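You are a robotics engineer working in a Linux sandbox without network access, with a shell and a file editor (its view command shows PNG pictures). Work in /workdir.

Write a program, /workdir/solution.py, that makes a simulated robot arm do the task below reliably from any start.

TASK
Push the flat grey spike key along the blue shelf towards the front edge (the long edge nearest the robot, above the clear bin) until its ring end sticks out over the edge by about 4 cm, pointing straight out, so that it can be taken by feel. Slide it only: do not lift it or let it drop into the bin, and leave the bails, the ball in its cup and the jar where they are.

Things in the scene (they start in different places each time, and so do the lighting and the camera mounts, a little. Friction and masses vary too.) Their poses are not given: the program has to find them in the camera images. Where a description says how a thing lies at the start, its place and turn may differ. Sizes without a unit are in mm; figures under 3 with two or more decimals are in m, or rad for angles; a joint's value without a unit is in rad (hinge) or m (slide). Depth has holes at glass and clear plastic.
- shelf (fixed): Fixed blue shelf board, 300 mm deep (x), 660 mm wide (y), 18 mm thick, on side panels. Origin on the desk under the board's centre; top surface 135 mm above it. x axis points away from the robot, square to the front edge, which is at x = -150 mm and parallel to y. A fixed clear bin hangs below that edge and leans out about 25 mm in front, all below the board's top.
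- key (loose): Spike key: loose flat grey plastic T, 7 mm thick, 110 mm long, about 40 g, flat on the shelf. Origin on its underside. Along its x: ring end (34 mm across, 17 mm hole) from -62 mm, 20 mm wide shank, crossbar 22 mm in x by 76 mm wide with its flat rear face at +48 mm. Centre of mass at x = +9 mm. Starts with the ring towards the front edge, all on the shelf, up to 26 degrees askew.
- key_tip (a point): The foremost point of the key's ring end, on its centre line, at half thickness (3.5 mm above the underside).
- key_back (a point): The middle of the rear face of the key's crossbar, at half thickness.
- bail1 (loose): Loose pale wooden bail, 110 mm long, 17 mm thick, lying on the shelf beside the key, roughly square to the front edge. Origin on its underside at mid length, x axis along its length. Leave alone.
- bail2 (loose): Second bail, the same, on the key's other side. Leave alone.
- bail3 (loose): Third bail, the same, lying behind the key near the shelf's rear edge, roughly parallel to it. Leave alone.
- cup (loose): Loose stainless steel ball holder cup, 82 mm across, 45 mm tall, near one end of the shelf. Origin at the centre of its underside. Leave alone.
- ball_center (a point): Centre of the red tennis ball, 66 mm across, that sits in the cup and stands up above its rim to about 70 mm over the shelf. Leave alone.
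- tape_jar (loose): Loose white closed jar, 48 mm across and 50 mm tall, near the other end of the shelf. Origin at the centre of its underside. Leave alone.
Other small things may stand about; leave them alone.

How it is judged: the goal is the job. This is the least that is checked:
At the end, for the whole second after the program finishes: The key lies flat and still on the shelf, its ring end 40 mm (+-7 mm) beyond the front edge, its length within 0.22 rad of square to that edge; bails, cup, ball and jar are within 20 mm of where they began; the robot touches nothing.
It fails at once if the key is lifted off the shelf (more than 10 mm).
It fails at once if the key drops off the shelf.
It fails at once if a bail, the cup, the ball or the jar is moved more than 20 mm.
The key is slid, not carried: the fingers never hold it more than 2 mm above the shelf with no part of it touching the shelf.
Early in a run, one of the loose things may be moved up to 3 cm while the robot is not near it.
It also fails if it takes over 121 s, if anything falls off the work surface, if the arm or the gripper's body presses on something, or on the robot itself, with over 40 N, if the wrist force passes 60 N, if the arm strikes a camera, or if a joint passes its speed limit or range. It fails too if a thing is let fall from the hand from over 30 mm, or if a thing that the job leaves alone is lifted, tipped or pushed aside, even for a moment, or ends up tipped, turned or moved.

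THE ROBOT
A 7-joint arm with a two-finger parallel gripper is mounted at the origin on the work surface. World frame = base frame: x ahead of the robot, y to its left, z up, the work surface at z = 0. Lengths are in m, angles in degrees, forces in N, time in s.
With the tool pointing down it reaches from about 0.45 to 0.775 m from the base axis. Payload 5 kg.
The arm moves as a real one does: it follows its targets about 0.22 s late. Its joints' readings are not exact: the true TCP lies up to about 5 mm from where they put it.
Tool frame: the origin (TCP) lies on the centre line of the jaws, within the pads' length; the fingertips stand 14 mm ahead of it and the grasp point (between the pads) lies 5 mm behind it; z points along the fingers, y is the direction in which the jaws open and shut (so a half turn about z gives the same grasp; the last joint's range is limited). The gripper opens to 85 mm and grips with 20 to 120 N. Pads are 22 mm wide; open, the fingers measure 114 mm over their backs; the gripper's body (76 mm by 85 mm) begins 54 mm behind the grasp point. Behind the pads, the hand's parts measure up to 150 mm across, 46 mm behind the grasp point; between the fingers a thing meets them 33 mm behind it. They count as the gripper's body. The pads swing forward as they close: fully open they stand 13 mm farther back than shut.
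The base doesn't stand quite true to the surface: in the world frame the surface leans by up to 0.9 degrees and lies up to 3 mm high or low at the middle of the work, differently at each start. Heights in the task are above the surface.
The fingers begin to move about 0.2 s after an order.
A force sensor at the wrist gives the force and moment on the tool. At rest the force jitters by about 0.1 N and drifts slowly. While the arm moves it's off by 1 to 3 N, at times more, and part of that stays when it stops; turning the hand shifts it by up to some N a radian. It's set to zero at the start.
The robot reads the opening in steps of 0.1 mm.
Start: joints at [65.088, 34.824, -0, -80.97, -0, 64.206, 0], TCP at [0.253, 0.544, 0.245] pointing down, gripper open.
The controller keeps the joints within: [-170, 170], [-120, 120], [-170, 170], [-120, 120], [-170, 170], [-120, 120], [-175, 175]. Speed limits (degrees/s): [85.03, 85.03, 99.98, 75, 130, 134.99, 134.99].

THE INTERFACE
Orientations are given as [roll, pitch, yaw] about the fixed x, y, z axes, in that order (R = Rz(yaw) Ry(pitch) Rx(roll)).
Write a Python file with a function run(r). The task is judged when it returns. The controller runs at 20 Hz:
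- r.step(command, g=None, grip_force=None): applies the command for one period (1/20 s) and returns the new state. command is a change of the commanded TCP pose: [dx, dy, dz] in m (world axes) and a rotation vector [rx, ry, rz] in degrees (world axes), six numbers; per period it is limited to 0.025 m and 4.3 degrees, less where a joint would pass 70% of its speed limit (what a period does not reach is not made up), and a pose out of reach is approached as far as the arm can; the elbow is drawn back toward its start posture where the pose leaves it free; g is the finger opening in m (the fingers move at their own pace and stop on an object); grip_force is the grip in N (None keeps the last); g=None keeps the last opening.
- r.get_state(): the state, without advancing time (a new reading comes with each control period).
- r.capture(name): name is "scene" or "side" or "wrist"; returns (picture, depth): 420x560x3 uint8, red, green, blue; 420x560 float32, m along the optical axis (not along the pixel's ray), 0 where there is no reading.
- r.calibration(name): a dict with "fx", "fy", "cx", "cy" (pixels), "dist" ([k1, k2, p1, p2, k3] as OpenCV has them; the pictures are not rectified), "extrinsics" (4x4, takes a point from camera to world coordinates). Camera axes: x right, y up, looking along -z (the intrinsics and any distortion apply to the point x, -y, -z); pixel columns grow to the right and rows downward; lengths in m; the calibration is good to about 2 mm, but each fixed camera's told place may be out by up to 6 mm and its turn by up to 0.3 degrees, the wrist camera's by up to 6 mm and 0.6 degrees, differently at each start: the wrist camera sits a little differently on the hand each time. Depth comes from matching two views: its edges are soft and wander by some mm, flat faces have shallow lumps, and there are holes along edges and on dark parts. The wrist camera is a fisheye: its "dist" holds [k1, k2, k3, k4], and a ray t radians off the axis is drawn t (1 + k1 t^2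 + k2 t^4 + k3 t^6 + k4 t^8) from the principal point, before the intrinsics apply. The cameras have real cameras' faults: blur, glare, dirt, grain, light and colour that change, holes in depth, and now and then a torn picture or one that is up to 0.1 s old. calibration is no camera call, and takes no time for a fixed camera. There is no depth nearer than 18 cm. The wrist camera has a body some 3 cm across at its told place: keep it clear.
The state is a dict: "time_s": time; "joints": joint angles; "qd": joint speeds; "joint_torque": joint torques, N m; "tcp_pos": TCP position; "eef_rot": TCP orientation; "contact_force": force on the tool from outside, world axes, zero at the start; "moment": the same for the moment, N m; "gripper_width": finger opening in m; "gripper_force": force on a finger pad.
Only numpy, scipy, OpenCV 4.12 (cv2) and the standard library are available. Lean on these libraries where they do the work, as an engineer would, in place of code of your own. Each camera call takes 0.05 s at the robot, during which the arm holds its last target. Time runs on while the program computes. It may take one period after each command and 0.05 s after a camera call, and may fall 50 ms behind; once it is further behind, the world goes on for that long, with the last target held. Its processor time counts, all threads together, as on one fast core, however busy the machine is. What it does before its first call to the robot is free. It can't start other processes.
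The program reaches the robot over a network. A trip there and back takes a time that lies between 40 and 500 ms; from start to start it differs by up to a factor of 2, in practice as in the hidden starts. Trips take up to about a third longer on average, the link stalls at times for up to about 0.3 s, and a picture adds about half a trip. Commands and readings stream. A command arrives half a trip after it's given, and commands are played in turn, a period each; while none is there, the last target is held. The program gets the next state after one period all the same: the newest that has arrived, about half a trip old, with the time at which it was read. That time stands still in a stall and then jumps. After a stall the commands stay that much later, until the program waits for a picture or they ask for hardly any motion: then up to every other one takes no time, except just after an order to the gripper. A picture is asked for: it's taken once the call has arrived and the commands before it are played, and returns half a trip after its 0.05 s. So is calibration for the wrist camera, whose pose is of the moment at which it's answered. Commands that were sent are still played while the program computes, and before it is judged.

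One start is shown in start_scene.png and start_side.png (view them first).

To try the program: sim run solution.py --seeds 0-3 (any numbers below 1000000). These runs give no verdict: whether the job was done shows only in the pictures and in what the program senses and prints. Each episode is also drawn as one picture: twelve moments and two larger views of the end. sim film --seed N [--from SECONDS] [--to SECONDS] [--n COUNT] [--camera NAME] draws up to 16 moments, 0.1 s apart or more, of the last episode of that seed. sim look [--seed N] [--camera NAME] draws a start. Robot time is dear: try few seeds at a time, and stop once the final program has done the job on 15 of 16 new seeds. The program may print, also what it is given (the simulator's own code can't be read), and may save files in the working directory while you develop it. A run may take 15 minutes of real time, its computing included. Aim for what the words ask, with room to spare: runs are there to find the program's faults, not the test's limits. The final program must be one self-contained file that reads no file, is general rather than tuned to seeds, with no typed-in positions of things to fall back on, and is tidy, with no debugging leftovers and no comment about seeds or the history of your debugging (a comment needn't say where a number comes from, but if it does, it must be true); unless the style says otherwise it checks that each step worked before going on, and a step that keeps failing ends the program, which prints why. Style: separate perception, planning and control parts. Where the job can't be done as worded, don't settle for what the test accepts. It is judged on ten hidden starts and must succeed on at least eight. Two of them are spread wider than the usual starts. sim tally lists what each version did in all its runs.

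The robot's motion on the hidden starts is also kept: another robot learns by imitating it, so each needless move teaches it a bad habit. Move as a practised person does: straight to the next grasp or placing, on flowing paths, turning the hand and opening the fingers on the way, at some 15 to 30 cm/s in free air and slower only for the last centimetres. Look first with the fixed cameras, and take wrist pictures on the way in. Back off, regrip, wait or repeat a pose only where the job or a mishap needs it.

View /workdir/start_scene.png

View /workdir/start_side.png

```bash
cd /workdir; ls -la; sim --help; sim run --help; sim look --help; sim film --help; nproc; python3 -V
```

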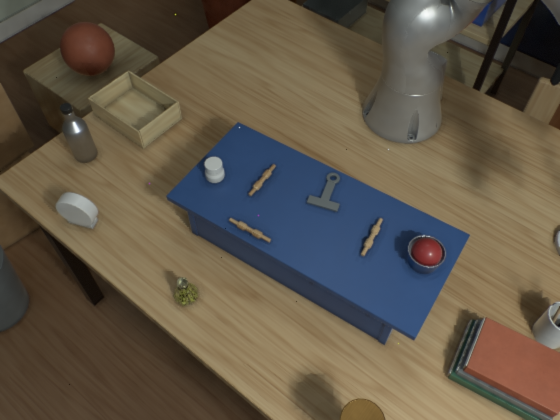

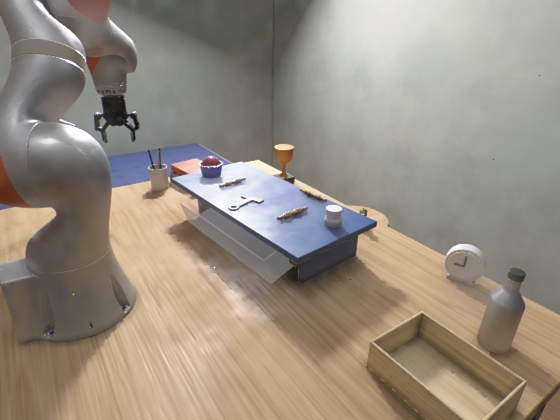

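```text
total 556
drwxr-xr-x  3 agent agent   4096 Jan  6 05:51 .
drwxr-xr-x 23 root  root    4096 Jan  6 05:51 ..
drwxr-xr-x  2 agent agent   4096 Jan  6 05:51 pics
-rw-r--r--  1 agent agent 269760 Jan  1  1970 start_scene.png
-rw-r--r--  1 agent agent 285000 Jan  1  1970 start_side.png
usage: sim [-h] {run,look,film,tally} ...

positional arguments:
  {run,look,film,tally}

options:
  -h, --help            show this help message and exit
usage: sim run [-h] [--seeds SEEDS] [--film] program

positional arguments:
  program

options:
  -h, --help     show this help message and exit
  --seeds SEEDS
  --film
usage: sim look [-h] [--seed SEED] [--camera CAMERA]

options:
  -h, --help       show this help message and exit
  --seed SEED
  --camera CAMERA
usage: sim film [-h] [--seed SEED] [--from START] [--to STOP] [--n N]
                [--camera CAMERA]

options:
  -h, --help       show this help message and exit
  --seed SEED
  --from START
  --to STOP
  --n N
  --camera CAMERA
4
Python 3.13.15
```

```bash
cd /workdir; mkdir -p d; cat > grab.py <<'E'
import numpy as np, pickle, time, os
def run(r):
    out={}
    s=r.get_state(); print(s)
    for n in ['scene','side','wrist']:
        c=r.calibration(n); out[n]=(r.capture(n),c); print(n,c, r.get_state()['time_s'])
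    out['scene2']=r.capture('scene')
    out['s']=s
    k=len(os.listdir('/workdir/d'))
    pickle.dump(out,open('/workdir/d/g%d_%d.pkl'%(k,os.getpid()),'wb'))
E
sim run grab.py --seeds 0-2; ls d pics; for s in 3 4 5 6; do sim look --seed $s; done
```

```text
seed 0: ran (4.32 s)
  peaks (forces smoothed over 0.04 s; joint_speed as a share of its limit): {'wrist_N': 0.03, 'joint_speed': 0.0}
  printed:
    {'time_s': 0.0, 'joints': array([ 6.50879088e+01,  3.48243322e+01,  1.82906724e-04, -8.09703382e+01,
           -8.85029055e-07,  6.42054496e+01,  1.75551861e-04]), 'qd': array([-0.08833089, -0.03804075, -0.06288222,  0.01218556,  0.0444451 ,
            0.14350337,  0.0214879 ]), 'joint_torque': array([-2.43337846e-01, -5.84292631e+01, -6.43678883e-01,  2.37449066e+01,
           -6.51215199e-01,  3.61684795e-02,  1.31089641e-02]), 'tcp_pos': array([0.25273019, 0.54416408, 0.2453219 ]), 'eef_rot': array([-1.79999896e+02,  1.20007516e-04,  6.50878838e+01]), 'contact_force': array([0., 0., 0.]), 'moment': array([-0.00142449, -0.00092141, -0.00214265]), 'gripper_force': 0.0, 'gripper_width': 0.085426}
    scene {'fx': 534.5316666666668, 'fy': 534.3800000000001, 'cx': 277.62166666666667, 'cy': 211.76333333333332, 'dist': array([0., 0., 0., 0., 0.]), 'extrinsics': array([[-0.61598304, -0.64737839,  0.44884976,  1.15672885],
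           [ 0.78762799, -0.51653619,  0.33590552,  0.43424378],
           [ 0.01438917,  0.56043874,  0.82807087,  1.18427578],
           [ 0.        ,  0.        ,  0.        ,  1.        ]])} 0.4667
    side {'fx': 379.715, 'fy': 379.2775, 'cx': 279.8675, 'cy': 208.49375, 'dist': array([-0.05389,  0.05909, -0.00084,  0.00067, -0.01916]), 'extrinsics': array([[ 0.81631787,  0.23599914, -0.52719023, -0.0174303 ],
           [-0.57759428,  0.33852218, -0.74282406, -0.88151442],
           [ 0.00315975,  0.91088262,  0.41265346,  0.60319559],
           [ 0.        ,  0.        ,  0.        ,  1.        ]])} 1.125
    wrist {'fx': 189.95666666666668, 'fy': 169.06166666666667, 'cx': 277.995, 'cy': 214.01500000000001, 'dist': array([-0.01477, -0.03108,  0.00975, -0.00104]), 'extrinsics': array([[ 9.07024513e-01,  4.01556328e-01,  1.26724302e-01,
             2.84260165e-01],
           [-4.21077215e-01,  8.65484252e-01,  2.71350307e-01,
             6.14332126e-01],
           [-7.15454552e-04, -2.99482096e-01,  9.54101652e-01,
             3.74406856e-01],
           [ 0.00000000e+00,  0.00000000e+00,  0.00000000e+00,
             1.00000000e+00]])} 2.1667
seed 1: ran (4.44 s)
  peaks (forces smoothed over 0.04 s; joint_speed as a share of its limit): {'wrist_N': 0.03, 'joint_speed': 0.0}
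  printed:
    {'time_s': 0.0, 'joints': array([ 6.50880238e+01,  3.48244388e+01,  2.39158605e-05, -8.09704493e+01,
            3.20186803e-05,  6.42057583e+01, -4.85181617e-05]), 'qd': array([-0.07512837, -0.00255463,  0.09722027,  0.06446802,  0.05922672,
            0.06569432,  0.04034212]), 'joint_torque': array([-6.64409664e-01, -5.79442412e+01, -8.28466349e-01,  2.39533628e+01,
           -6.60632821e-01,  4.18692392e-03,  1.28178976e-02]), 'tcp_pos': array([0.25272925, 0.5441616 , 0.24532009]), 'eef_rot': array([-1.79999958e+02,  6.46419777e-04,  6.50880780e+01]), 'contact_force': array([0., 0., 0.]), 'moment': array([ 0.00211439, -0.00483763,  0.00143126]), 'gripper_force': 0.0, 'gripper_width': 0.085426}
    scene {'fx': 534.5316666666668, 'fy': 534.3800000000001, 'cx': 277.62166666666667, 'cy': 211.76333333333332, 'dist': array([0., 0., 0., 0., 0.]), 'extrinsics': array([[-0.58760141, -0.6576419 ,  0.47141458,  1.17373923],
           [ 0.8090702 , -0.48573819,  0.33085316,  0.42137978],
           [ 0.01140117,  0.57581727,  0.81749892,  1.13355394],
           [ 0.        ,  0.        ,  0.        ,  1.        ]])} 0.4583
    side {'fx': 379.715, 'fy': 379.2775, 'cx': 279.8675, 'cy': 208.49375, 'dist': array([-0.05389,  0.05909, -0.00084,  0.00067, -0.01916]), 'extrinsics': array([[ 0.80728657,  0.28293929, -0.51791287, -0.01058423],
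           [-0.58920484,  0.33651066, -0.7345735 , -0.8612654 ],
           [-0.03355651,  0.8981681 ,  0.43836974,  0.63121027],
           [ 0.        ,  0.        ,  0.        ,  1.        ]])} 1.1167
    wrist {'fx': 189.95666666666668, 'fy': 169.06166666666667, 'cx': 277.995, 'cy': 214.01500000000001, 'dist': array([-0.01477, -0.03108,  0.00975, -0.00104]), 'extrinsics': array([[ 9.07024423e-01,  4.01556469e-01,  1.26724497e-01,
             2.84262925e-01],
           [-4.21077409e-01,  8.65484161e-01,  2.71350295e-01,
             6.14330614e-01],
           [-7.15578279e-04, -2.99482168e-01,  9.54101629e-01,
             3.74408522e-01],
           [ 0.00000000e+00,  0.00000000e+00,  0.00000000e+00,
             1.00000000e+00]])} 2.275
seed 2: ran (3.9 s)
  peaks (forces smoothed over 0.04 s; joint_speed as a share of its limit): {'wrist_N': 0.04, 'joint_speed': 0.0}
  printed:
    {'time_s': 0.0, 'joints': array([ 6.50881838e+01,  3.48244416e+01,  1.00842078e-04, -8.09703489e+01,
           -9.55975758e-05,  6.42058530e+01,  3.58876754e-05]), 'qd': array([ 0.05256194,  0.03503198,  0.04104325, -0.06010772,  0.04287916,
            0.04770633,  0.01590875]), 'joint_torque': array([-1.40578033e-01, -5.85343486e+01, -6.11526917e-01,  2.36998207e+01,
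           -6.41770770e-01,  4.55855895e-02, -2.30995541e-03]), 'tcp_pos': array([0.25272771, 0.54416268, 0.24532069]), 'eef_rot': array([1.79999972e+02, 6.43461905e-04, 6.50882723e+01]), 'contact_force': array([0., 0., 0.]), 'moment': array([ 0.0005325 ,  0.0027781 , -0.00151306]), 'gripper_force': 0.0, 'gripper_width': 0.085426}
    scene {'fx': 534.5316666666668, 'fy': 534.3800000000001, 'cx': 277.62166666666667, 'cy': 211.76333333333332, 'dist': array([0., 0., 0., 0., 0.]), 'extrinsics': array([[-0.60818477, -0.65503701,  0.4483724 ,  1.1720439 ],
           [ 0.79377064, -0.4973859 ,  0.35005063,  0.4395271 ],
           [-0.00628202,  0.56880031,  0.82245167,  1.16852349],
           [ 0.        ,  0.        ,  0.        ,  1.        ]])} 0.3917
    side {'fx': 379.715, 'fy': 379.2775, 'cx': 279.8675, 'cy': 208.49375, 'dist': array([-0.05389,  0.05909, -0.00084,  0.00067, -0.01916]), 'extrinsics': array([[ 0.80257738,  0.25618711, -0.53873715, -0.02300623],
           [-0.59651855,  0.3536268 , -0.72049545, -0.86536158],
           [ 0.00593025,  0.89962006,  0.43663324,  0.63422183],
           [ 0.        ,  0.        ,  0.        ,  1.        ]])} 0.9583
    wrist {'fx': 189.95666666666668, 'fy': 169.06166666666667, 'cx': 277.995, 'cy': 214.01500000000001, 'dist': array([-0.01477, -0.03108,  0.00975, -0.00104]), 'extrinsics': array([[ 9.07024482e-01,  4.01556404e-01,  1.26724281e-01,
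             2.84263400e-01],
           [-4.21077282e-01,  8.65484310e-01,  2.71350019e-01,
             6.14330188e-01],
           [-7.15539228e-04, -2.99481826e-01,  9.54101737e-01,
             3.74409135e-01],
           [ 0.00000000e+00,  0.00000000e+00,  0.00000000e+00,
             1.00000000e+00]])} 1.8583
3 run
d:
g0_891.pkl
g1_889.pkl
g2_890.pkl

pics:
picture: /workdir/pics/look_1.png
picture: /workdir/pics/look_2.png
picture: /workdir/pics/look_3.png
picture: /workdir/pics/look_4.png
```

```bash
cd /workdir; cat > v.py <<'E'
import pickle,glob,cv2,numpy as np
rows=[]
for f in sorted(glob.glob('d/g*.pkl')):
    o=pickle.load(open(f,'rb'))
    rows.append(np.hstack([o[n][0][0][...,::-1] for n in ['scene','side','wrist']]))
cv2.imwrite('pics/a.png',np.vstack(rows))
ims=[cv2.imread('pics/look_%d.png'%i) for i in range(1,5)]
print([i.shape for i in ims])
cv2.imwrite('pics/b.png',np.vstack([np.hstack(ims[:2]),np.hstack(ims[2:])]))
E
python3 v.py
```

View /workdir/pics/a.png

View /workdir/pics/b.png

```text
[(420, 560, 3), (420, 560, 3), (420, 560, 3), (420, 560, 3)]
```

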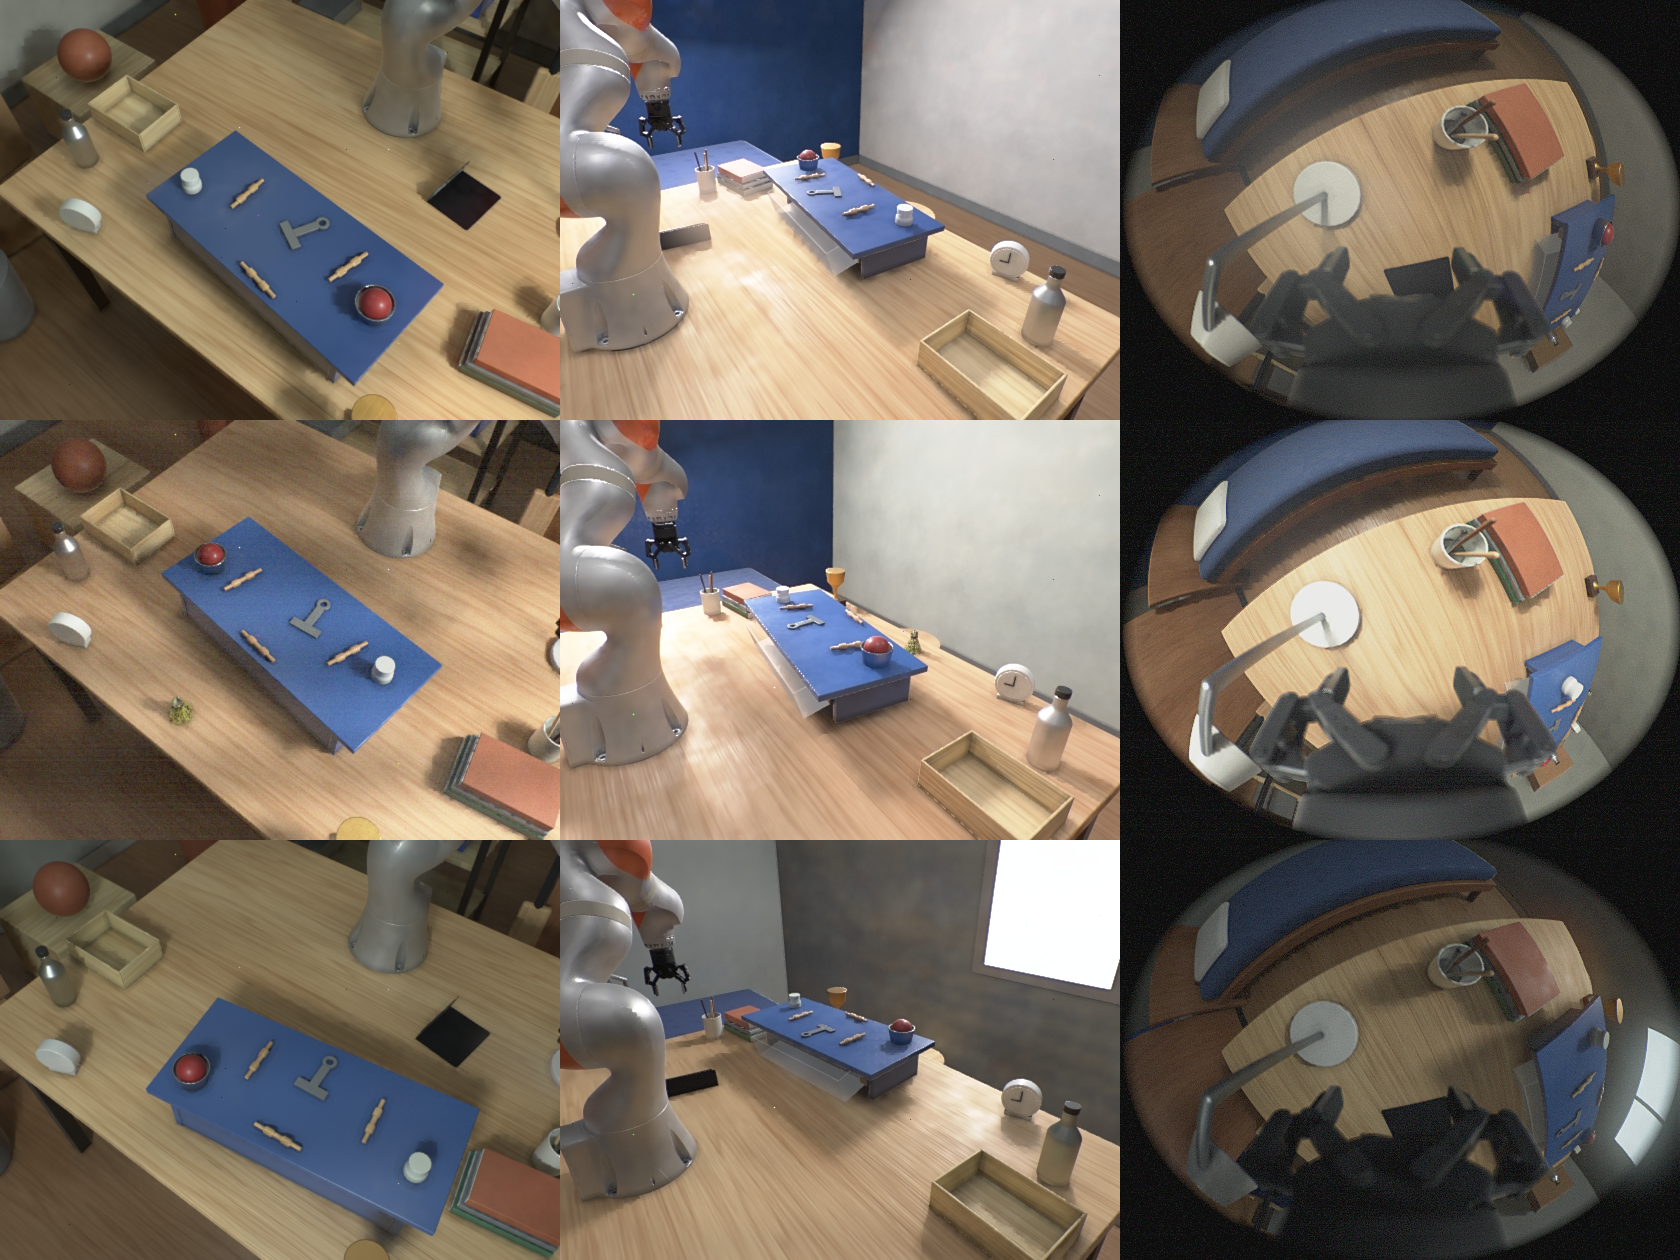

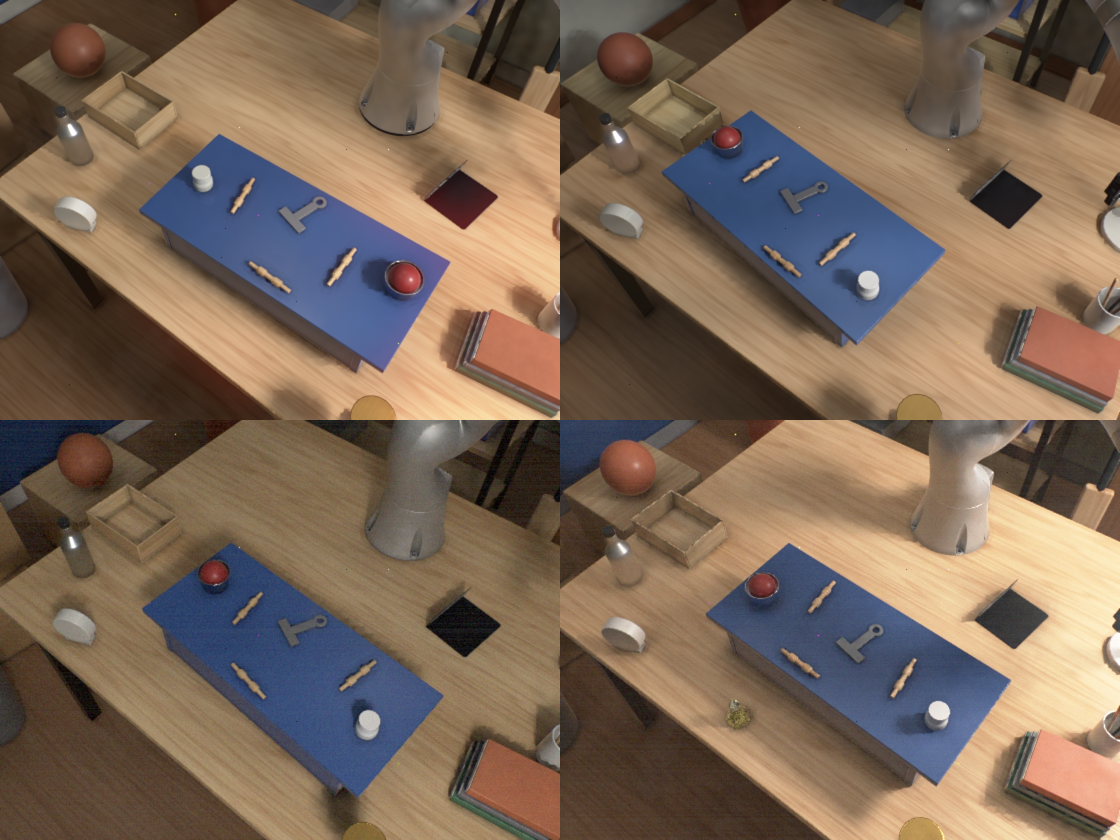

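```bash
cd /workdir; cat > v.py <<'E'
import pickle,glob,cv2,numpy as np
rows=[]
for f in sorted(glob.glob('d/g*.pkl')):
    o=pickle.load(open(f,'rb'))
    (im,d),c=o['scene']; T=c['extrinsics']
    v,u=np.mgrid[:420,:560]
    P=np.stack([(u-c['cx'])/c['fx']*d,-(v-c['cy'])/c['fy']*d,-d],-1)@T[:3,:3].T+T[:3,3]
    f_=im.astype(float); b=(f_[...,2]-f_[...,0])/(f_.sum(-1)+20)
    m=(b>0.15)&(d>0)&(abs(P[...,2]-.135)<.02)
    m=cv2.erode(m.astype('u1'),np.ones((5,5)))>0
    Q=P[m]; A=np.c_[Q[:,:2]-Q[:,:2].mean(0),np.ones(len(Q))]; k=np.linalg.lstsq(A,Q[:,2],rcond=None)[0]
    print(f,Q.mean(0),np.degrees(k[:2]),k[2],(A@k-Q[:,2]).std(), cv2.minAreaRect(Q[:,:2].astype('f4')))
    X,Y=np.meshgrid(np.arange(.35,.85,.001),np.arange(.4,-.4,-.001))
    W=np.stack([X,Y,X*0+k[2]],-1); C=(W-T[:3,3])@T[:3,:3]
    uu=(c['cx']+c['fx']*C[...,0]/-C[...,2]).astype('f4'); vv=(c['cy']-c['fy']*C[...,1]/-C[...,2]).astype('f4')
    g=lambda a:cv2.remap(a,uu,vv,cv2.INTER_CUBIC)
    rows.append(np.hstack([g(im[...,::-1].copy()),cv2.cvtColor(np.clip(g(b.astype('f4'))*400+80,0,255).astype('u1'),8),cv2.applyColorMap(np.clip((g(P[...,2].astype('f4'))-k[2])*6000+100,0,255).astype('u1'),2)]))
cv2.imwrite('pics/a.png',np.vstack(rows[:2]))
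E
python3 v.py
```

View /workdir/pics/a.png

```text
d/g0_891.pkl [0.66522718 0.08532727 0.12884262] [0.05362672 0.84719776] 0.12884262163881527 0.002608507287035816 ((0.6520730257034302, 0.053677886724472046), (0.6426993012428284, 0.2860816717147827), 83.0988998413086)
d/g1_889.pkl [0.54716122 0.05456974 0.14384218] [-0.19469387  0.79418384] 0.14384217844128 0.0027411297893371695 ((0.5340103507041931, 0.013183385133743286), (0.6442704796791077, 0.28529366850852966), 81.31317901611328)
d/g2_890.pkl [0.65634606 0.18115005 0.12826936] [-0.71609656  0.04270696] 0.12826936048098203 0.0025092314953638873 ((0.6556633710861206, 0.14611712098121643), (0.2921772003173828, 0.6460071206092834), 7.86196231842041)
```

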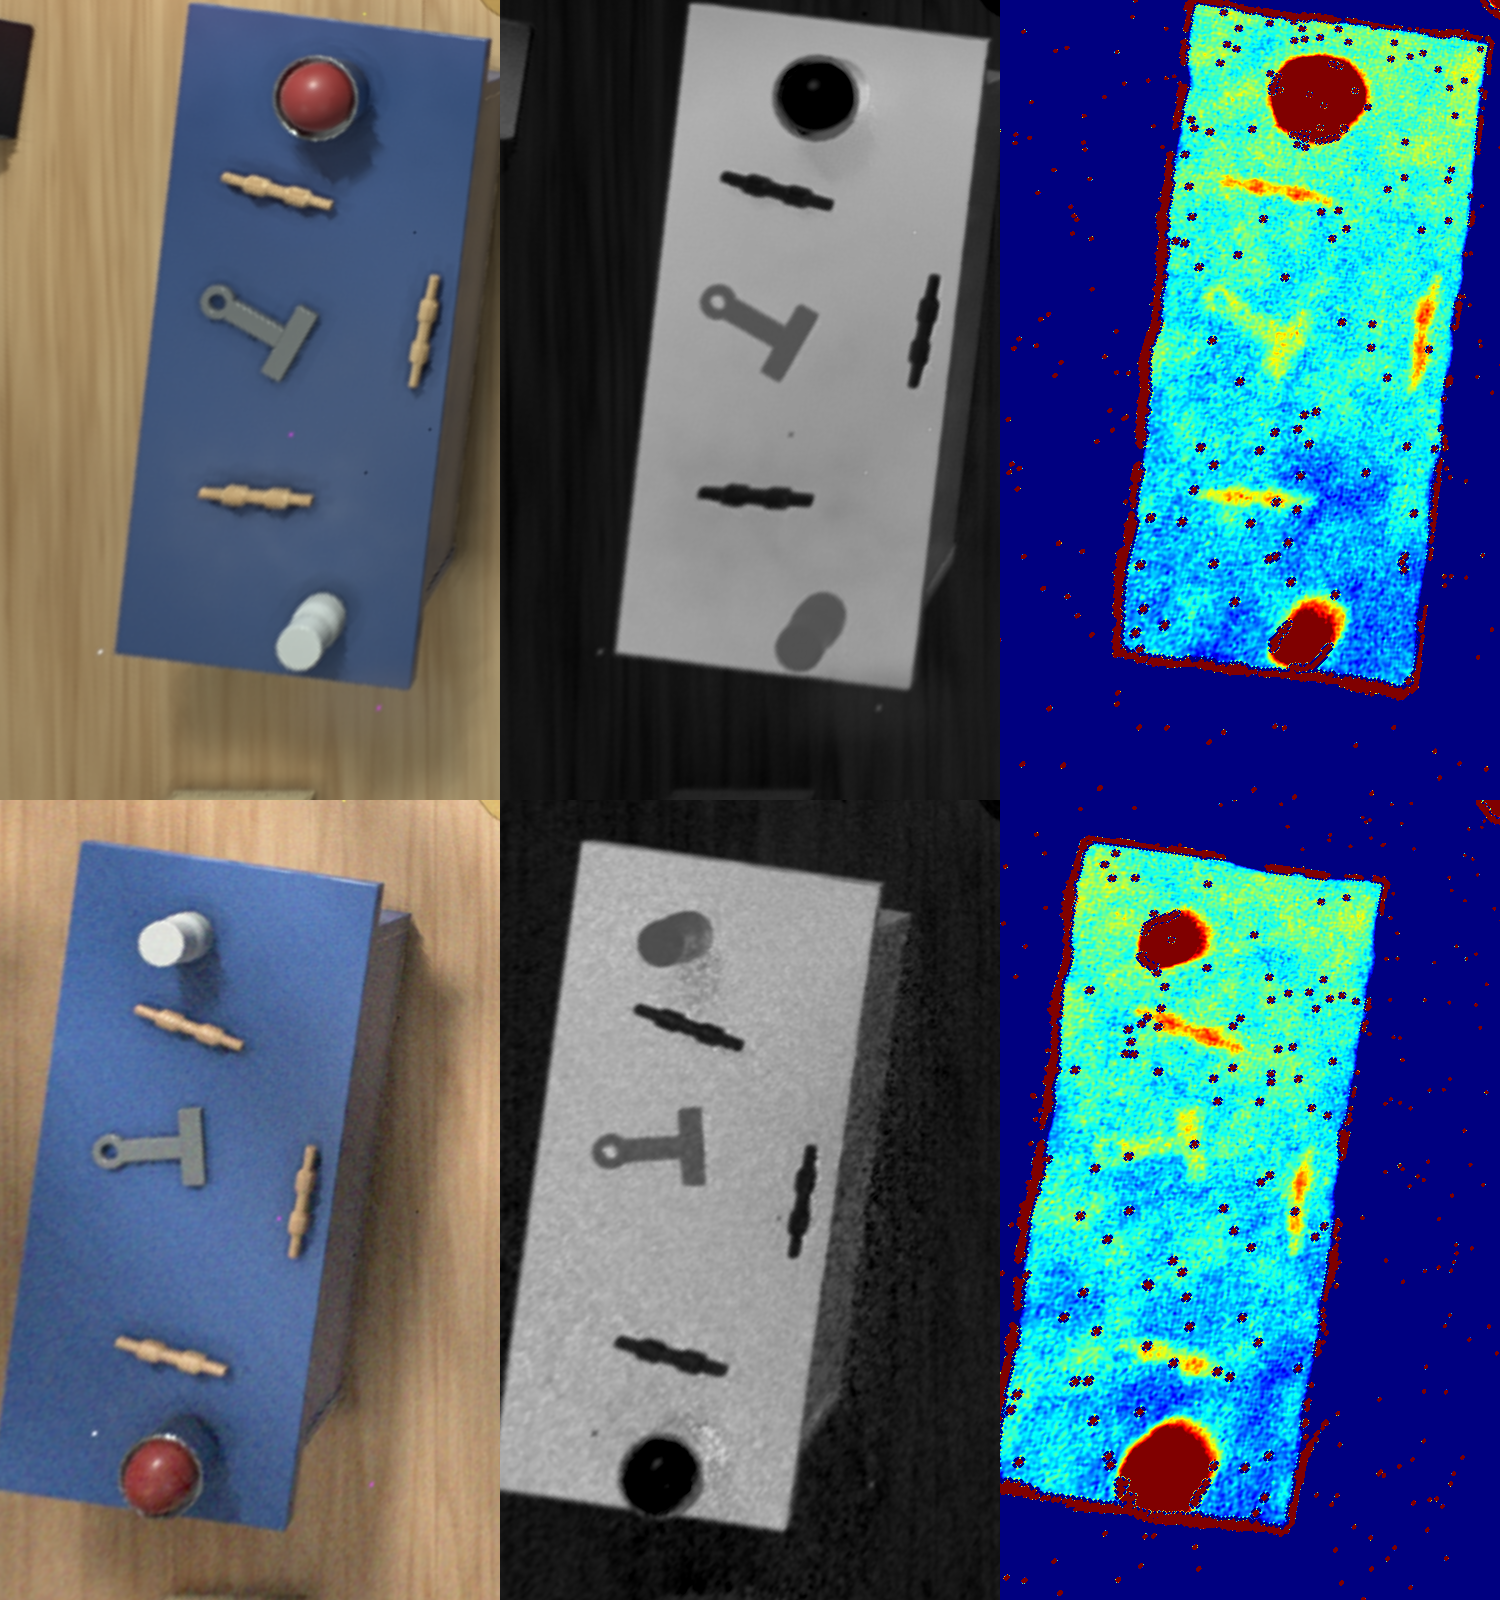

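```bash
cd /workdir; cat > p_head.py <<'E'
"""Push the spike key along the shelf until its ring end overhangs the front edge.

The half-open fingers stand behind the crossbar and push it at two points, so the
key follows the hand like a cart and can be steered square to the edge.

Units are m, rad, N and s. Parts: perception, planning, control, and the job itself.
"""
from dataclasses import dataclass, replace

import cv2
import numpy as np
from scipy.interpolate import BPoly
from scipy.optimize import least_squares
from scipy.spatial.transform import Rotation

cv2.setNumThreads(1)

SHELF_DEPTH, SHELF_WIDTH, SHELF_TOP = 0.300, 0.660, 0.135
KEY_TIP, KEY_BACK, KEY_CENTRE, KEY_THICKNESS = -0.062, 0.048, 0.009, 0.007
RING_RADIUS, HOLE_RADIUS, SHANK_HALF = 0.017, 0.0085, 0.010
BAR_FRONT, BAR_HALF = 0.026, 0.038
RING_CENTRE = KEY_TIP + RING_RADIUS
FINGERTIP, PAD_HALF = 0.014, 0.011
PERIOD = 0.05


class Failure(Exception):
    """A step did not work; the message says why."""


def unit(angle):
    return np.array([np.cos(angle), np.sin(angle)])


def turned(points, angle):
    """Plane points (..., 2) turned about the origin."""
    c, s = np.cos(angle), np.sin(angle)
    return np.asarray(points) @ np.array([[c, s], [-s, c]])

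E
cat > p_perc.py <<'E'

# ---------------------------------------------------------------- perception

@dataclass(frozen=True)
class Shelf:
    """The board's frame: origin on top, mid front edge; x inwards, y along the edge."""
    origin: np.ndarray
    yaw: float
    slope: np.ndarray

    def world(self, points, height=0.0):
        offset = turned(points, self.yaw)
        z = self.origin[2] + offset @ self.slope + height
        return np.concatenate([self.origin[:2] + offset, z[..., None]], -1)

    def local(self, points):
        """Plane coordinates and heights over the board of world points."""
        offset = points[..., :2] - self.origin[:2]
        return turned(offset, -self.yaw), points[..., 2] - self.origin[2] - offset @ self.slope


@dataclass(frozen=True)
class Key:
    """The key's pose in the shelf frame; at yaw 0 the ring points straight out."""
    xy: np.ndarray
    yaw: float

    def point(self, along):
        return self.xy + along * unit(self.yaw)

    @property
    def overhang(self):
        return -self.point(KEY_TIP)[0]


class View:
    """One picture with its camera model."""

    def __init__(self, picture, depth, calibration, pose, fisheye):
        self.colour = picture.astype(np.float32)
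        self.depth, self.pose, self.fisheye = depth, pose, fisheye
        self.matrix = np.array([[calibration["fx"], 0, calibration["cx"]],
                                [0, calibration["fy"], calibration["cy"]], [0, 0, 1.0]])
        self.dist = np.asarray(calibration["dist"], float)
        self.axes = pose[:3, :3] * [1, -1, -1]
        self.place = pose[:3, 3]

    def pixels(self, points):
        seen = (points.reshape(-1, 3) - self.place) @ self.axes
        if self.fisheye:
            rays = seen[:, None, :2] / np.maximum(seen[:, None, 2:], 1e-3)
            pixels = cv2.fisheye.distortPoints(rays, self.matrix, self.dist)
        else:
            pixels = cv2.projectPoints(seen, np.zeros(3), np.zeros(3), self.matrix, self.dist)[0]
        return pixels.reshape(*points.shape[:-1], 2).astype(np.float32)

    def sample(self, points):
        """Colours at a (rows, columns, 3) array of world points."""
        return cv2.remap(self.colour, self.pixels(points), None, cv2.INTER_LINEAR)

    def cloud(self, stride=3):
        """World points and colours of the pixels that have a depth."""
        rows, columns = np.nonzero(self.depth[::stride, ::stride])
        rows, columns = rows * stride, columns * stride
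        if not len(rows):
            raise Failure("the picture has no depth")
        undistort = cv2.fisheye.undistortPoints if self.fisheye else cv2.undistortPoints
        rays = undistort(np.c_[columns, rows].astype(float)[:, None], self.matrix, self.dist)[:, 0]
        seen = np.c_[rays, np.ones(len(rays))] * self.depth[rows, columns, None]
        return seen @ self.axes.T + self.place, self.colour[rows, columns]


def blueness(colour):
    """Positive on the board, near zero on grey, negative on wood, whatever the shade."""
    return (colour[..., 2] - colour[..., 0]) / (colour.sum(-1) + 20)


def grid(xs, ys):
    return np.stack(np.meshgrid(xs, ys), -1)


def fit_plane(points, about):
    """Slope of a nearly level plane and its height at `about`, strays left out."""
    design = np.c_[points[:, :2] - about, np.ones(len(points))]
    error = points[:, 2] - np.median(points[:, 2])
    for limit in (0.012, 0.007, 0.005):
        keep = np.abs(error) < limit
        plane = np.linalg.lstsq(design[keep], points[keep, 2], rcond=None)[0]
        error = points[:, 2] - design @ plane
    return plane[:2], plane[2]


def find_board(view):
    """Rough frame of the board: the largest blue patch at the board's height."""
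    points, colours = view.cloud()
    level = (np.abs(points[:, 2] - SHELF_TOP) < 0.03) & (np.abs(points[:, :2]).max(1) < 1.2)
    points = points[level & (blueness(colours) > 0.08)]
    if len(points) < 500:
        raise Failure("no blue board in the picture")
    cells = ((points[:, :2] + 1.2) / 0.015).astype(int)
    filled = np.zeros((161, 161), np.uint8)
    filled[cells[:, 0], cells[:, 1]] = 1
    labels = cv2.connectedComponents(filled)[1][cells[:, 0], cells[:, 1]]
    points = points[labels == np.bincount(labels).argmax()]
    middle = points[:, :2].mean(0)
    slope, height = fit_plane(points, middle)
    flat = np.abs(points[:, 2] - height - (points[:, :2] - middle) @ slope) < 0.006
    centre, size, angle = cv2.minAreaRect(points[flat, :2].astype(np.float32))
    if abs(min(size) - SHELF_DEPTH) > 0.04 or abs(max(size) - SHELF_WIDTH) > 0.08:
        raise Failure("the blue patch is not the size of the shelf")
    yaw = np.radians(angle) + (np.pi / 2 if size[0] > size[1] else 0)
    inwards = unit(yaw) * np.sign(unit(yaw) @ centre)
    front = centre - inwards * SHELF_DEPTH / 2
    return Shelf(np.r_[front, height + (front - middle) @ slope],
                 np.arctan2(inwards[1], inwards[0]), slope)


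def steepest(profiles, offsets, sigma):
    """Place and steepness of the sharpest rise in each row of `profiles`."""
    step = offsets[1] - offsets[0]
    smooth = cv2.GaussianBlur(profiles, (0, 1), sigma / step, borderType=cv2.BORDER_REPLICATE)
    rise = np.gradient(smooth, axis=1)
    peak = rise.max(1)
    near = np.abs(offsets - offsets[rise.argmax(1), None]) < 3 * sigma
    weight = np.clip(rise - 0.5 * peak[:, None], 0, None) * near + 1e-12
    return weight @ offsets / weight.sum(1), peak


def fit_front_edge(view, shelf, span):
    """The frame moved onto the front edge as seen between the two y values of `span`."""
    ys = np.arange(*span, 0.003)
    for reach in (0.030, 0.008):
        xs = np.arange(-reach, reach, 0.0005)
        colours = view.sample(shelf.world(grid(xs, ys)))
        outside, inside = np.median(colours[:, :6], 1), np.median(colours[:, -6:], 1)
        blue = blueness(inside)
        clear = (blue > 0.6 * np.percentile(blue, 80)) & (blue - blueness(outside) > 0.1)
        if clear.sum() < 20:
            raise Failure("the shelf's front edge is not in view")
        found, _ = steepest(colours[..., 2] - colours[..., 0], xs, 0.0015)
        y, x = ys[clear], found[clear]
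        line = least_squares(lambda p: p[0] + p[1] * y - x, [np.median(x), 0.0],
                             loss="cauchy", f_scale=0.001)
        shelf = replace(shelf, origin=shelf.world([line.x[0], 0.0]),
                        yaw=shelf.yaw - np.arctan(line.x[1]))
    if np.sum(np.abs(line.fun) < 0.0015) < max(20, 0.6 * len(y)):
        raise Failure("the shelf's front edge does not look straight")
    return shelf


def key_covers(points):
    """Whether points given in the key's frame lie on the key."""
    x, y = points[..., 0], np.abs(points[..., 1])
    ring = np.hypot(x - RING_CENTRE, y)
    shank = (x > RING_CENTRE) & (x < KEY_BACK) & (y < SHANK_HALF)
    bar = (x > BAR_FRONT) & (x < KEY_BACK) & (y < BAR_HALF)
    return ((ring < RING_RADIUS) | shank | bar) & (ring > HOLE_RADIUS)


def key_outline():
    """Points round the key, clear of its corners, with their outward normals."""
    sides = [((KEY_BACK, 0.001), (KEY_BACK, BAR_HALF - 0.003), (1, 0)),
             ((BAR_FRONT + 0.003, BAR_HALF), (KEY_BACK - 0.003, BAR_HALF), (0, 1)),
             ((BAR_FRONT, SHANK_HALF + 0.007), (BAR_FRONT, BAR_HALF - 0.003), (-1, 0)),
             ((RING_CENTRE + 0.021, SHANK_HALF), (BAR_FRONT - 0.007, SHANK_HALF), (0, 1))]
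    rows = [np.r_[point, normal] for a, b, normal in sides
            for point in np.linspace(a, b, int(np.hypot(*np.subtract(a, b)) / 0.002) + 1)]
    rows += [np.r_[RING_RADIUS * unit(a) + [RING_CENTRE, 0], unit(a)]
             for a in np.linspace(1.1, np.pi - 0.06, 18)]
    rows = np.vstack([rows, np.multiply(rows, [1, -1, 1, -1])])
    return rows[:, :2], rows[:, 2:]


OUTLINE, NORMALS = key_outline()


def search_key(view, shelf, xs, ys, yaws):
    """Best match of the key's shape among the grey parts of a window on the shelf."""
    cell = 0.002
    xs, ys = np.arange(*xs, cell), np.arange(*ys, cell)
    blue = blueness(view.sample(shelf.world(grid(xs, ys), KEY_THICKNESS / 2)))
    board = np.median(blue[:, xs > 0])
    grey = np.clip((0.8 * board - blue) / (0.4 * board), 0, 1).astype(np.float32)
    grey[:, xs < 0.002] = 0
    patch = np.arange(-35, 36) * cell
    best = (-1.0, None)
    for yaw in yaws:
        shape = key_covers(turned(grid(patch, patch), -yaw)).astype(np.float32)
        template = shape - cv2.GaussianBlur(shape, (0, 0), 4, borderType=cv2.BORDER_CONSTANT)
        scores = cv2.matchTemplate(grey, template, cv2.TM_CCORR) / np.sum(template * shape)
        _, score, _, (column, row) = cv2.minMaxLoc(scores)
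        if score > best[0]:
            best = (score, Key(np.array([xs[column], ys[row]]) - patch[0], yaw))
    if best[0] < 0.4:
        raise Failure("no key found on the shelf")
    return best[1]


def fit_key(view, shelf, key):
    """Refine the key's pose on its silhouette against the blue board."""
    offsets = np.arange(-0.006, 0.0061, 0.0004)
    for _ in range(3):
        points, normals = key.xy + turned(OUTLINE, key.yaw), turned(NORMALS, key.yaw)
        # A wall that faces the camera meets the board at its foot; others hide behind their top.
        facing = np.sum((shelf.local(view.place)[0] - points) * normals, 1) > 0
        heights = np.where(facing, 0.0, KEY_THICKNESS)[:, None]
        colours = view.sample(shelf.world(points[:, None] + offsets[:, None] * normals[:, None], heights))
        blue = blueness(colours)
        found, _ = steepest(blue, offsets, 0.001)
        step = blue[:, -5:].mean(1) - blue[:, :5].mean(1)
        use = step > max(0.05, 0.6 * np.percentile(step, 85))
        if use.sum() < 30:
            raise Failure("too little of the key is in view")
        arms = points - key.xy
        design = np.c_[normals, arms[:, 0] * normals[:, 1] - arms[:, 1] * normals[:, 0],
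                       np.ones(len(points))][use]
        fit = least_squares(lambda p: design @ p - found[use], np.zeros(4), lambda p: design,
                            loss="soft_l1", f_scale=0.0005)
        key = Key(key.xy + fit.x[:2], key.yaw + fit.x[2])
    if np.mean(np.abs(fit.fun) < 0.0015) < 0.7:
        raise Failure("the key's outline does not match")
    print('   fit', use.sum(), np.round(fit.x[3]*1e3,2), np.round(fit.fun.std()*1e3,2))
    return key
E
cat p_head.py p_perc.py > perc.py; cat > t.py <<'E'
from perc import *
import pickle,glob,time
for f in sorted(glob.glob('d/g*.pkl')):
    o=pickle.load(open(f,'rb')); c=o['scene'][1]
    for im,d in (o['scene'][0],o['scene2']):
        t=time.process_time()
        v=View(im,d,c,c['extrinsics'],False)
        s=find_board(v); s=fit_front_edge(v,s,(-.3,.3));t1=time.process_time()
        k=search_key(v,s,(-.02,.3),(-.25,.25),np.radians(np.arange(-42,43,6)));t2=time.process_time()
        k2=fit_key(v,s,k)
        print(s,k,k2,k2.overhang,t1-t,t2-t1,time.process_time()-t2)
E
python3 t.py
```

```text
   fit 150 0.04 0.48
Shelf(origin=array([0.5008133 , 0.0696625 , 0.12840709]), yaw=np.float64(-0.12299622556010466), slope=array([0.00142467, 0.01471452])) Key(xy=array([0.106, 0.02 ]), yaw=np.float64(-0.4188790204786391)) Key(xy=array([0.10640868, 0.02060718]), yaw=np.float64(-0.4015830307490502)) -0.049341191905043214 0.11785295100000015 0.09815028299999984 0.028481573000000093
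   fit 150 0.03 0.49
Shelf(origin=array([0.50113546, 0.07049301, 0.12878569]), yaw=np.float64(-0.12246593247916053), slope=array([0.00075773, 0.01393545])) Key(xy=array([0.106, 0.018]), yaw=np.float64(-0.4188790204786391)) Key(xy=array([0.10634996, 0.0198073 ]), yaw=np.float64(-0.4021063677131593)) -0.04929516384100611 0.05225031400000013 0.06900966099999994 0.028794272000000287
   fit 150 -0.51 0.94
Shelf(origin=array([0.38495829, 0.03315551, 0.14408299]), yaw=np.float64(-0.14910011027375245), slope=array([-0.00387072,  0.01331066])) Key(xy=array([0.118, 0.038]), yaw=np.float64(0.20943951023931956)) Key(xy=array([0.11738334, 0.03774416]), yaw=np.float64(0.20535658403719542)) -0.05668606412717895 0.07008083099999984 0.060644336999999826 0.029243243000000252
   fit 150 -0.35 0.91
Shelf(origin=array([0.38497126, 0.03498045, 0.14371869]), yaw=np.float64(-0.14787640120700632), slope=array([-0.00220971,  0.0114788 ])) Key(xy=array([0.118, 0.036]), yaw=np.float64(0.20943951023931956)) Key(xy=array([0.11769623, 0.03581213]), yaw=np.float64(0.20833419890033283)) -0.05703686792738811 0.06053040600000026 0.06130733799999977 0.02439151000000006
   fit 150 -0.03 0.42
Shelf(origin=array([0.50348193, 0.12541195, 0.13020235]), yaw=np.float64(0.135501441298929), slope=array([-0.01272352,  0.00061261])) Key(xy=array([ 0.092, -0.008]), yaw=np.float64(-0.10471975511965978)) Key(xy=array([ 0.09110362, -0.00857752]), yaw=np.float64(-0.08075533590610552)) -0.029305676566375304 0.06778823099999975 0.07418267300000014 0.031738754000000036
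   fit 150 -0.03 0.43
Shelf(origin=array([0.50380975, 0.12375241, 0.1303408 ]), yaw=np.float64(0.1351542042455302), slope=array([-0.01358816,  0.00097427])) Key(xy=array([ 0.092, -0.008]), yaw=np.float64(-0.10471975511965978)) Key(xy=array([ 0.09103919, -0.00685493]), yaw=np.float64(-0.08055509902613381)) -0.029240247743694735 0.05883590700000019 0.06153863699999995 0.0332142150000001
```

```bash
cd /workdir; cat > x_main.py <<'E'

import pickle,os
def run(r):
    log=[];pics=[]
    s=r.get_state(); cmd=np.r_[s['tcp_pos'],np.radians(s['eef_rot'][2])]
    def step(p,g=None):
        nonlocal cmd
        d=p-cmd; s=r.step([*d[:3],0,0,np.degrees(d[3])],g=g); cmd=p.copy(); log.append((cmd,s)); return s
    def go(p,T,g=None):
        a=cmd.copy()
        for t in np.linspace(0,1,int(T/.05)+1)[1:]: step(a+(p-a)*(3*t*t-2*t**3),g)
    def shot(tag,names,wait=8):
        for _ in range(wait): step(cmd)
        for n in names:
            c=r.calibration(n); im,d=r.capture(n); pics.append((tag,n,im,d,c,r.get_state()))
    shot('start',['scene'],0)
    _,_,im,d,c,_=pics[0]; v=View(im,d,c,c['extrinsics'],False)
    sh=fit_front_edge(v,find_board(v),(-.3,.3))
    k=fit_key(v,sh,search_key(v,sh,(-.02,.3),(-.25,.25),np.radians(np.arange(-42,43,6))))
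    print(sh,k)
    def pose(xy,yaw,z): p=sh.world(xy); return np.r_[p[:2],z,sh.yaw+yaw]
    go(np.r_[cmd[:2],.3,cmd[3]],.5,.048)
    go(pose(k.xy+[-.04,.06],k.yaw,.28),2.2); shot('look',['wrist'])
    go(pose(k.point(0.0),k.yaw,.25),.7); shot('look2',['wrist'])
    _,_,im,d,c,_=pics[-1]; v=View(im,d,c,c['extrinsics'],True)
    P,C=v.cloud(); xy,h=sh.local(P); m=(abs(h)<.025)&(xy[:,0]>.01)&(xy[:,0]<.29)&(abs(xy[:,1]-k.xy[1])<.2)&(blueness(C)>.08)
    print('wrist plane',fit_plane(P[m],sh.origin[:2]),m.sum())
    go(pose(k.point(.048+.011+.022),k.yaw,.135+.014+.012),1.2)
    for _ in range(10): s=step(cmd)
    f0=s['contact_force'][2]; n0=len(log)
    for _ in range(150):
        s=step(cmd+[0,0,-.0002,0])
        if s['contact_force'][2]-f0>4: break
    for _ in range(12): s=step(cmd)
    for c_,s_ in log[n0:]: 
        if s_['contact_force'][2]-f0>.5 : print(s_['time_s'],np.round(c_[2]*1e3,2),np.round(s_['tcp_pos'][2]*1e3,2),np.round(s_['contact_force'],1))
    zc=[s_['tcp_pos'][2] for c_,s_ in log[n0:] if s_['contact_force'][2]-f0>1.5][0]
    go(np.r_[cmd[:2],zc+.0025,cmd[3]],.3); shot('down',['wrist','scene'])
    com=k.point(.009+.022); L=com[0]-(.071-.028); N=50; yaw=k.yaw
    for i in range(N):
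        x=(i+1)/N; yaw=k.yaw*(1-np.clip((x*L-.022)/(L-.04),0,1))
        com=com-unit(yaw)*L/N
        step(pose(com+unit(yaw)*.05,yaw,cmd[2]))
    shot('mid',['wrist','scene','side'])
    go(cmd+np.r_[unit(sh.yaw)*.008,0,0],.3)
    go(cmd+np.r_[0,0,.05,0],.5); shot('up',['wrist','scene'])
    go(cmd+np.r_[-unit(sh.yaw)*.05,.05,0],.5); shot('up2',['wrist','scene'])
    pickle.dump((log,pics),open('/workdir/d/x%d.pkl'%os.getpid(),'wb'))
E
cat perc.py x_main.py > x.py; sim run x.py --seeds 0; ls d
```

```text
seed 0: stopped at 12.18 s: the force at the wrist passed 60 N (12.18 s)
  peaks (forces smoothed over 0.04 s; joint_speed as a share of its limit): {'wrist_N': 60.71, 'joint_speed': 0.33}
  printed:
       fit 150 -0.51 0.94
    Shelf(origin=array([0.38495829, 0.03315551, 0.14408299]), yaw=np.float64(-0.14910011027375245), slope=array([-0.00387072,  0.01331066])) Key(xy=array([0.11738334, 0.03774416]), yaw=np.float64(0.20535658403719542))
    wrist plane (array([0.00127158, 0.0175078 ]), np.float64(0.14076891668473213)) 3115
seed 0 drawn, picture: /workdir/pics/film_4_0.png
1 run
g0_891.pkl
g1_889.pkl
g2_890.pkl
```

View /workdir/pics/film_4_0.png

```bash
cd /workdir; sim film --seed 0 --from 8.5 --to 12.2 --n 12 --camera side
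```

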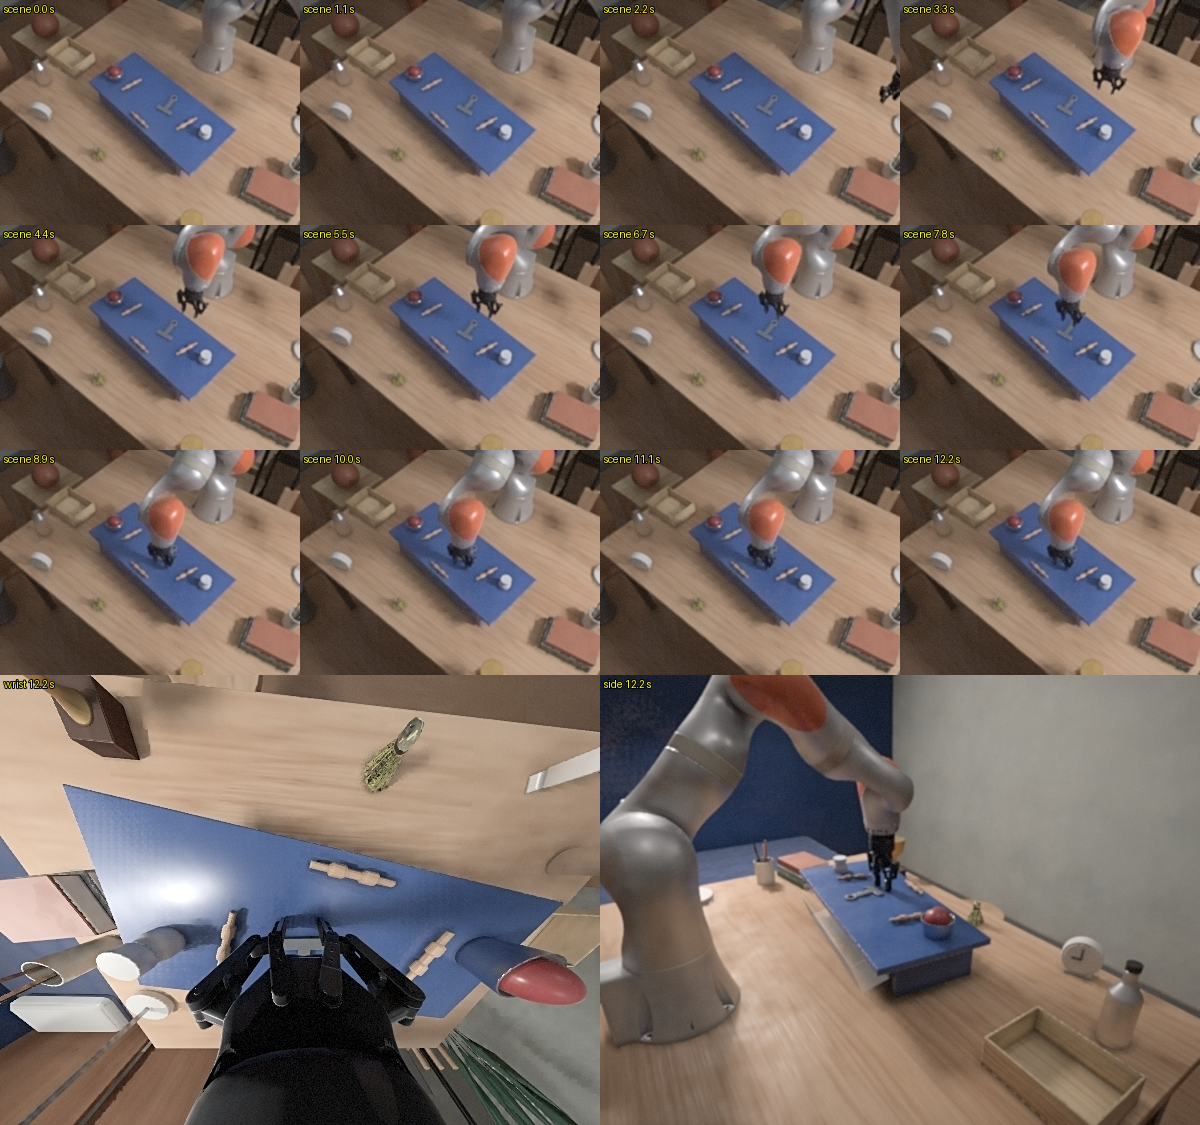

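```text
picture: /workdir/pics/part_0_0.png
```

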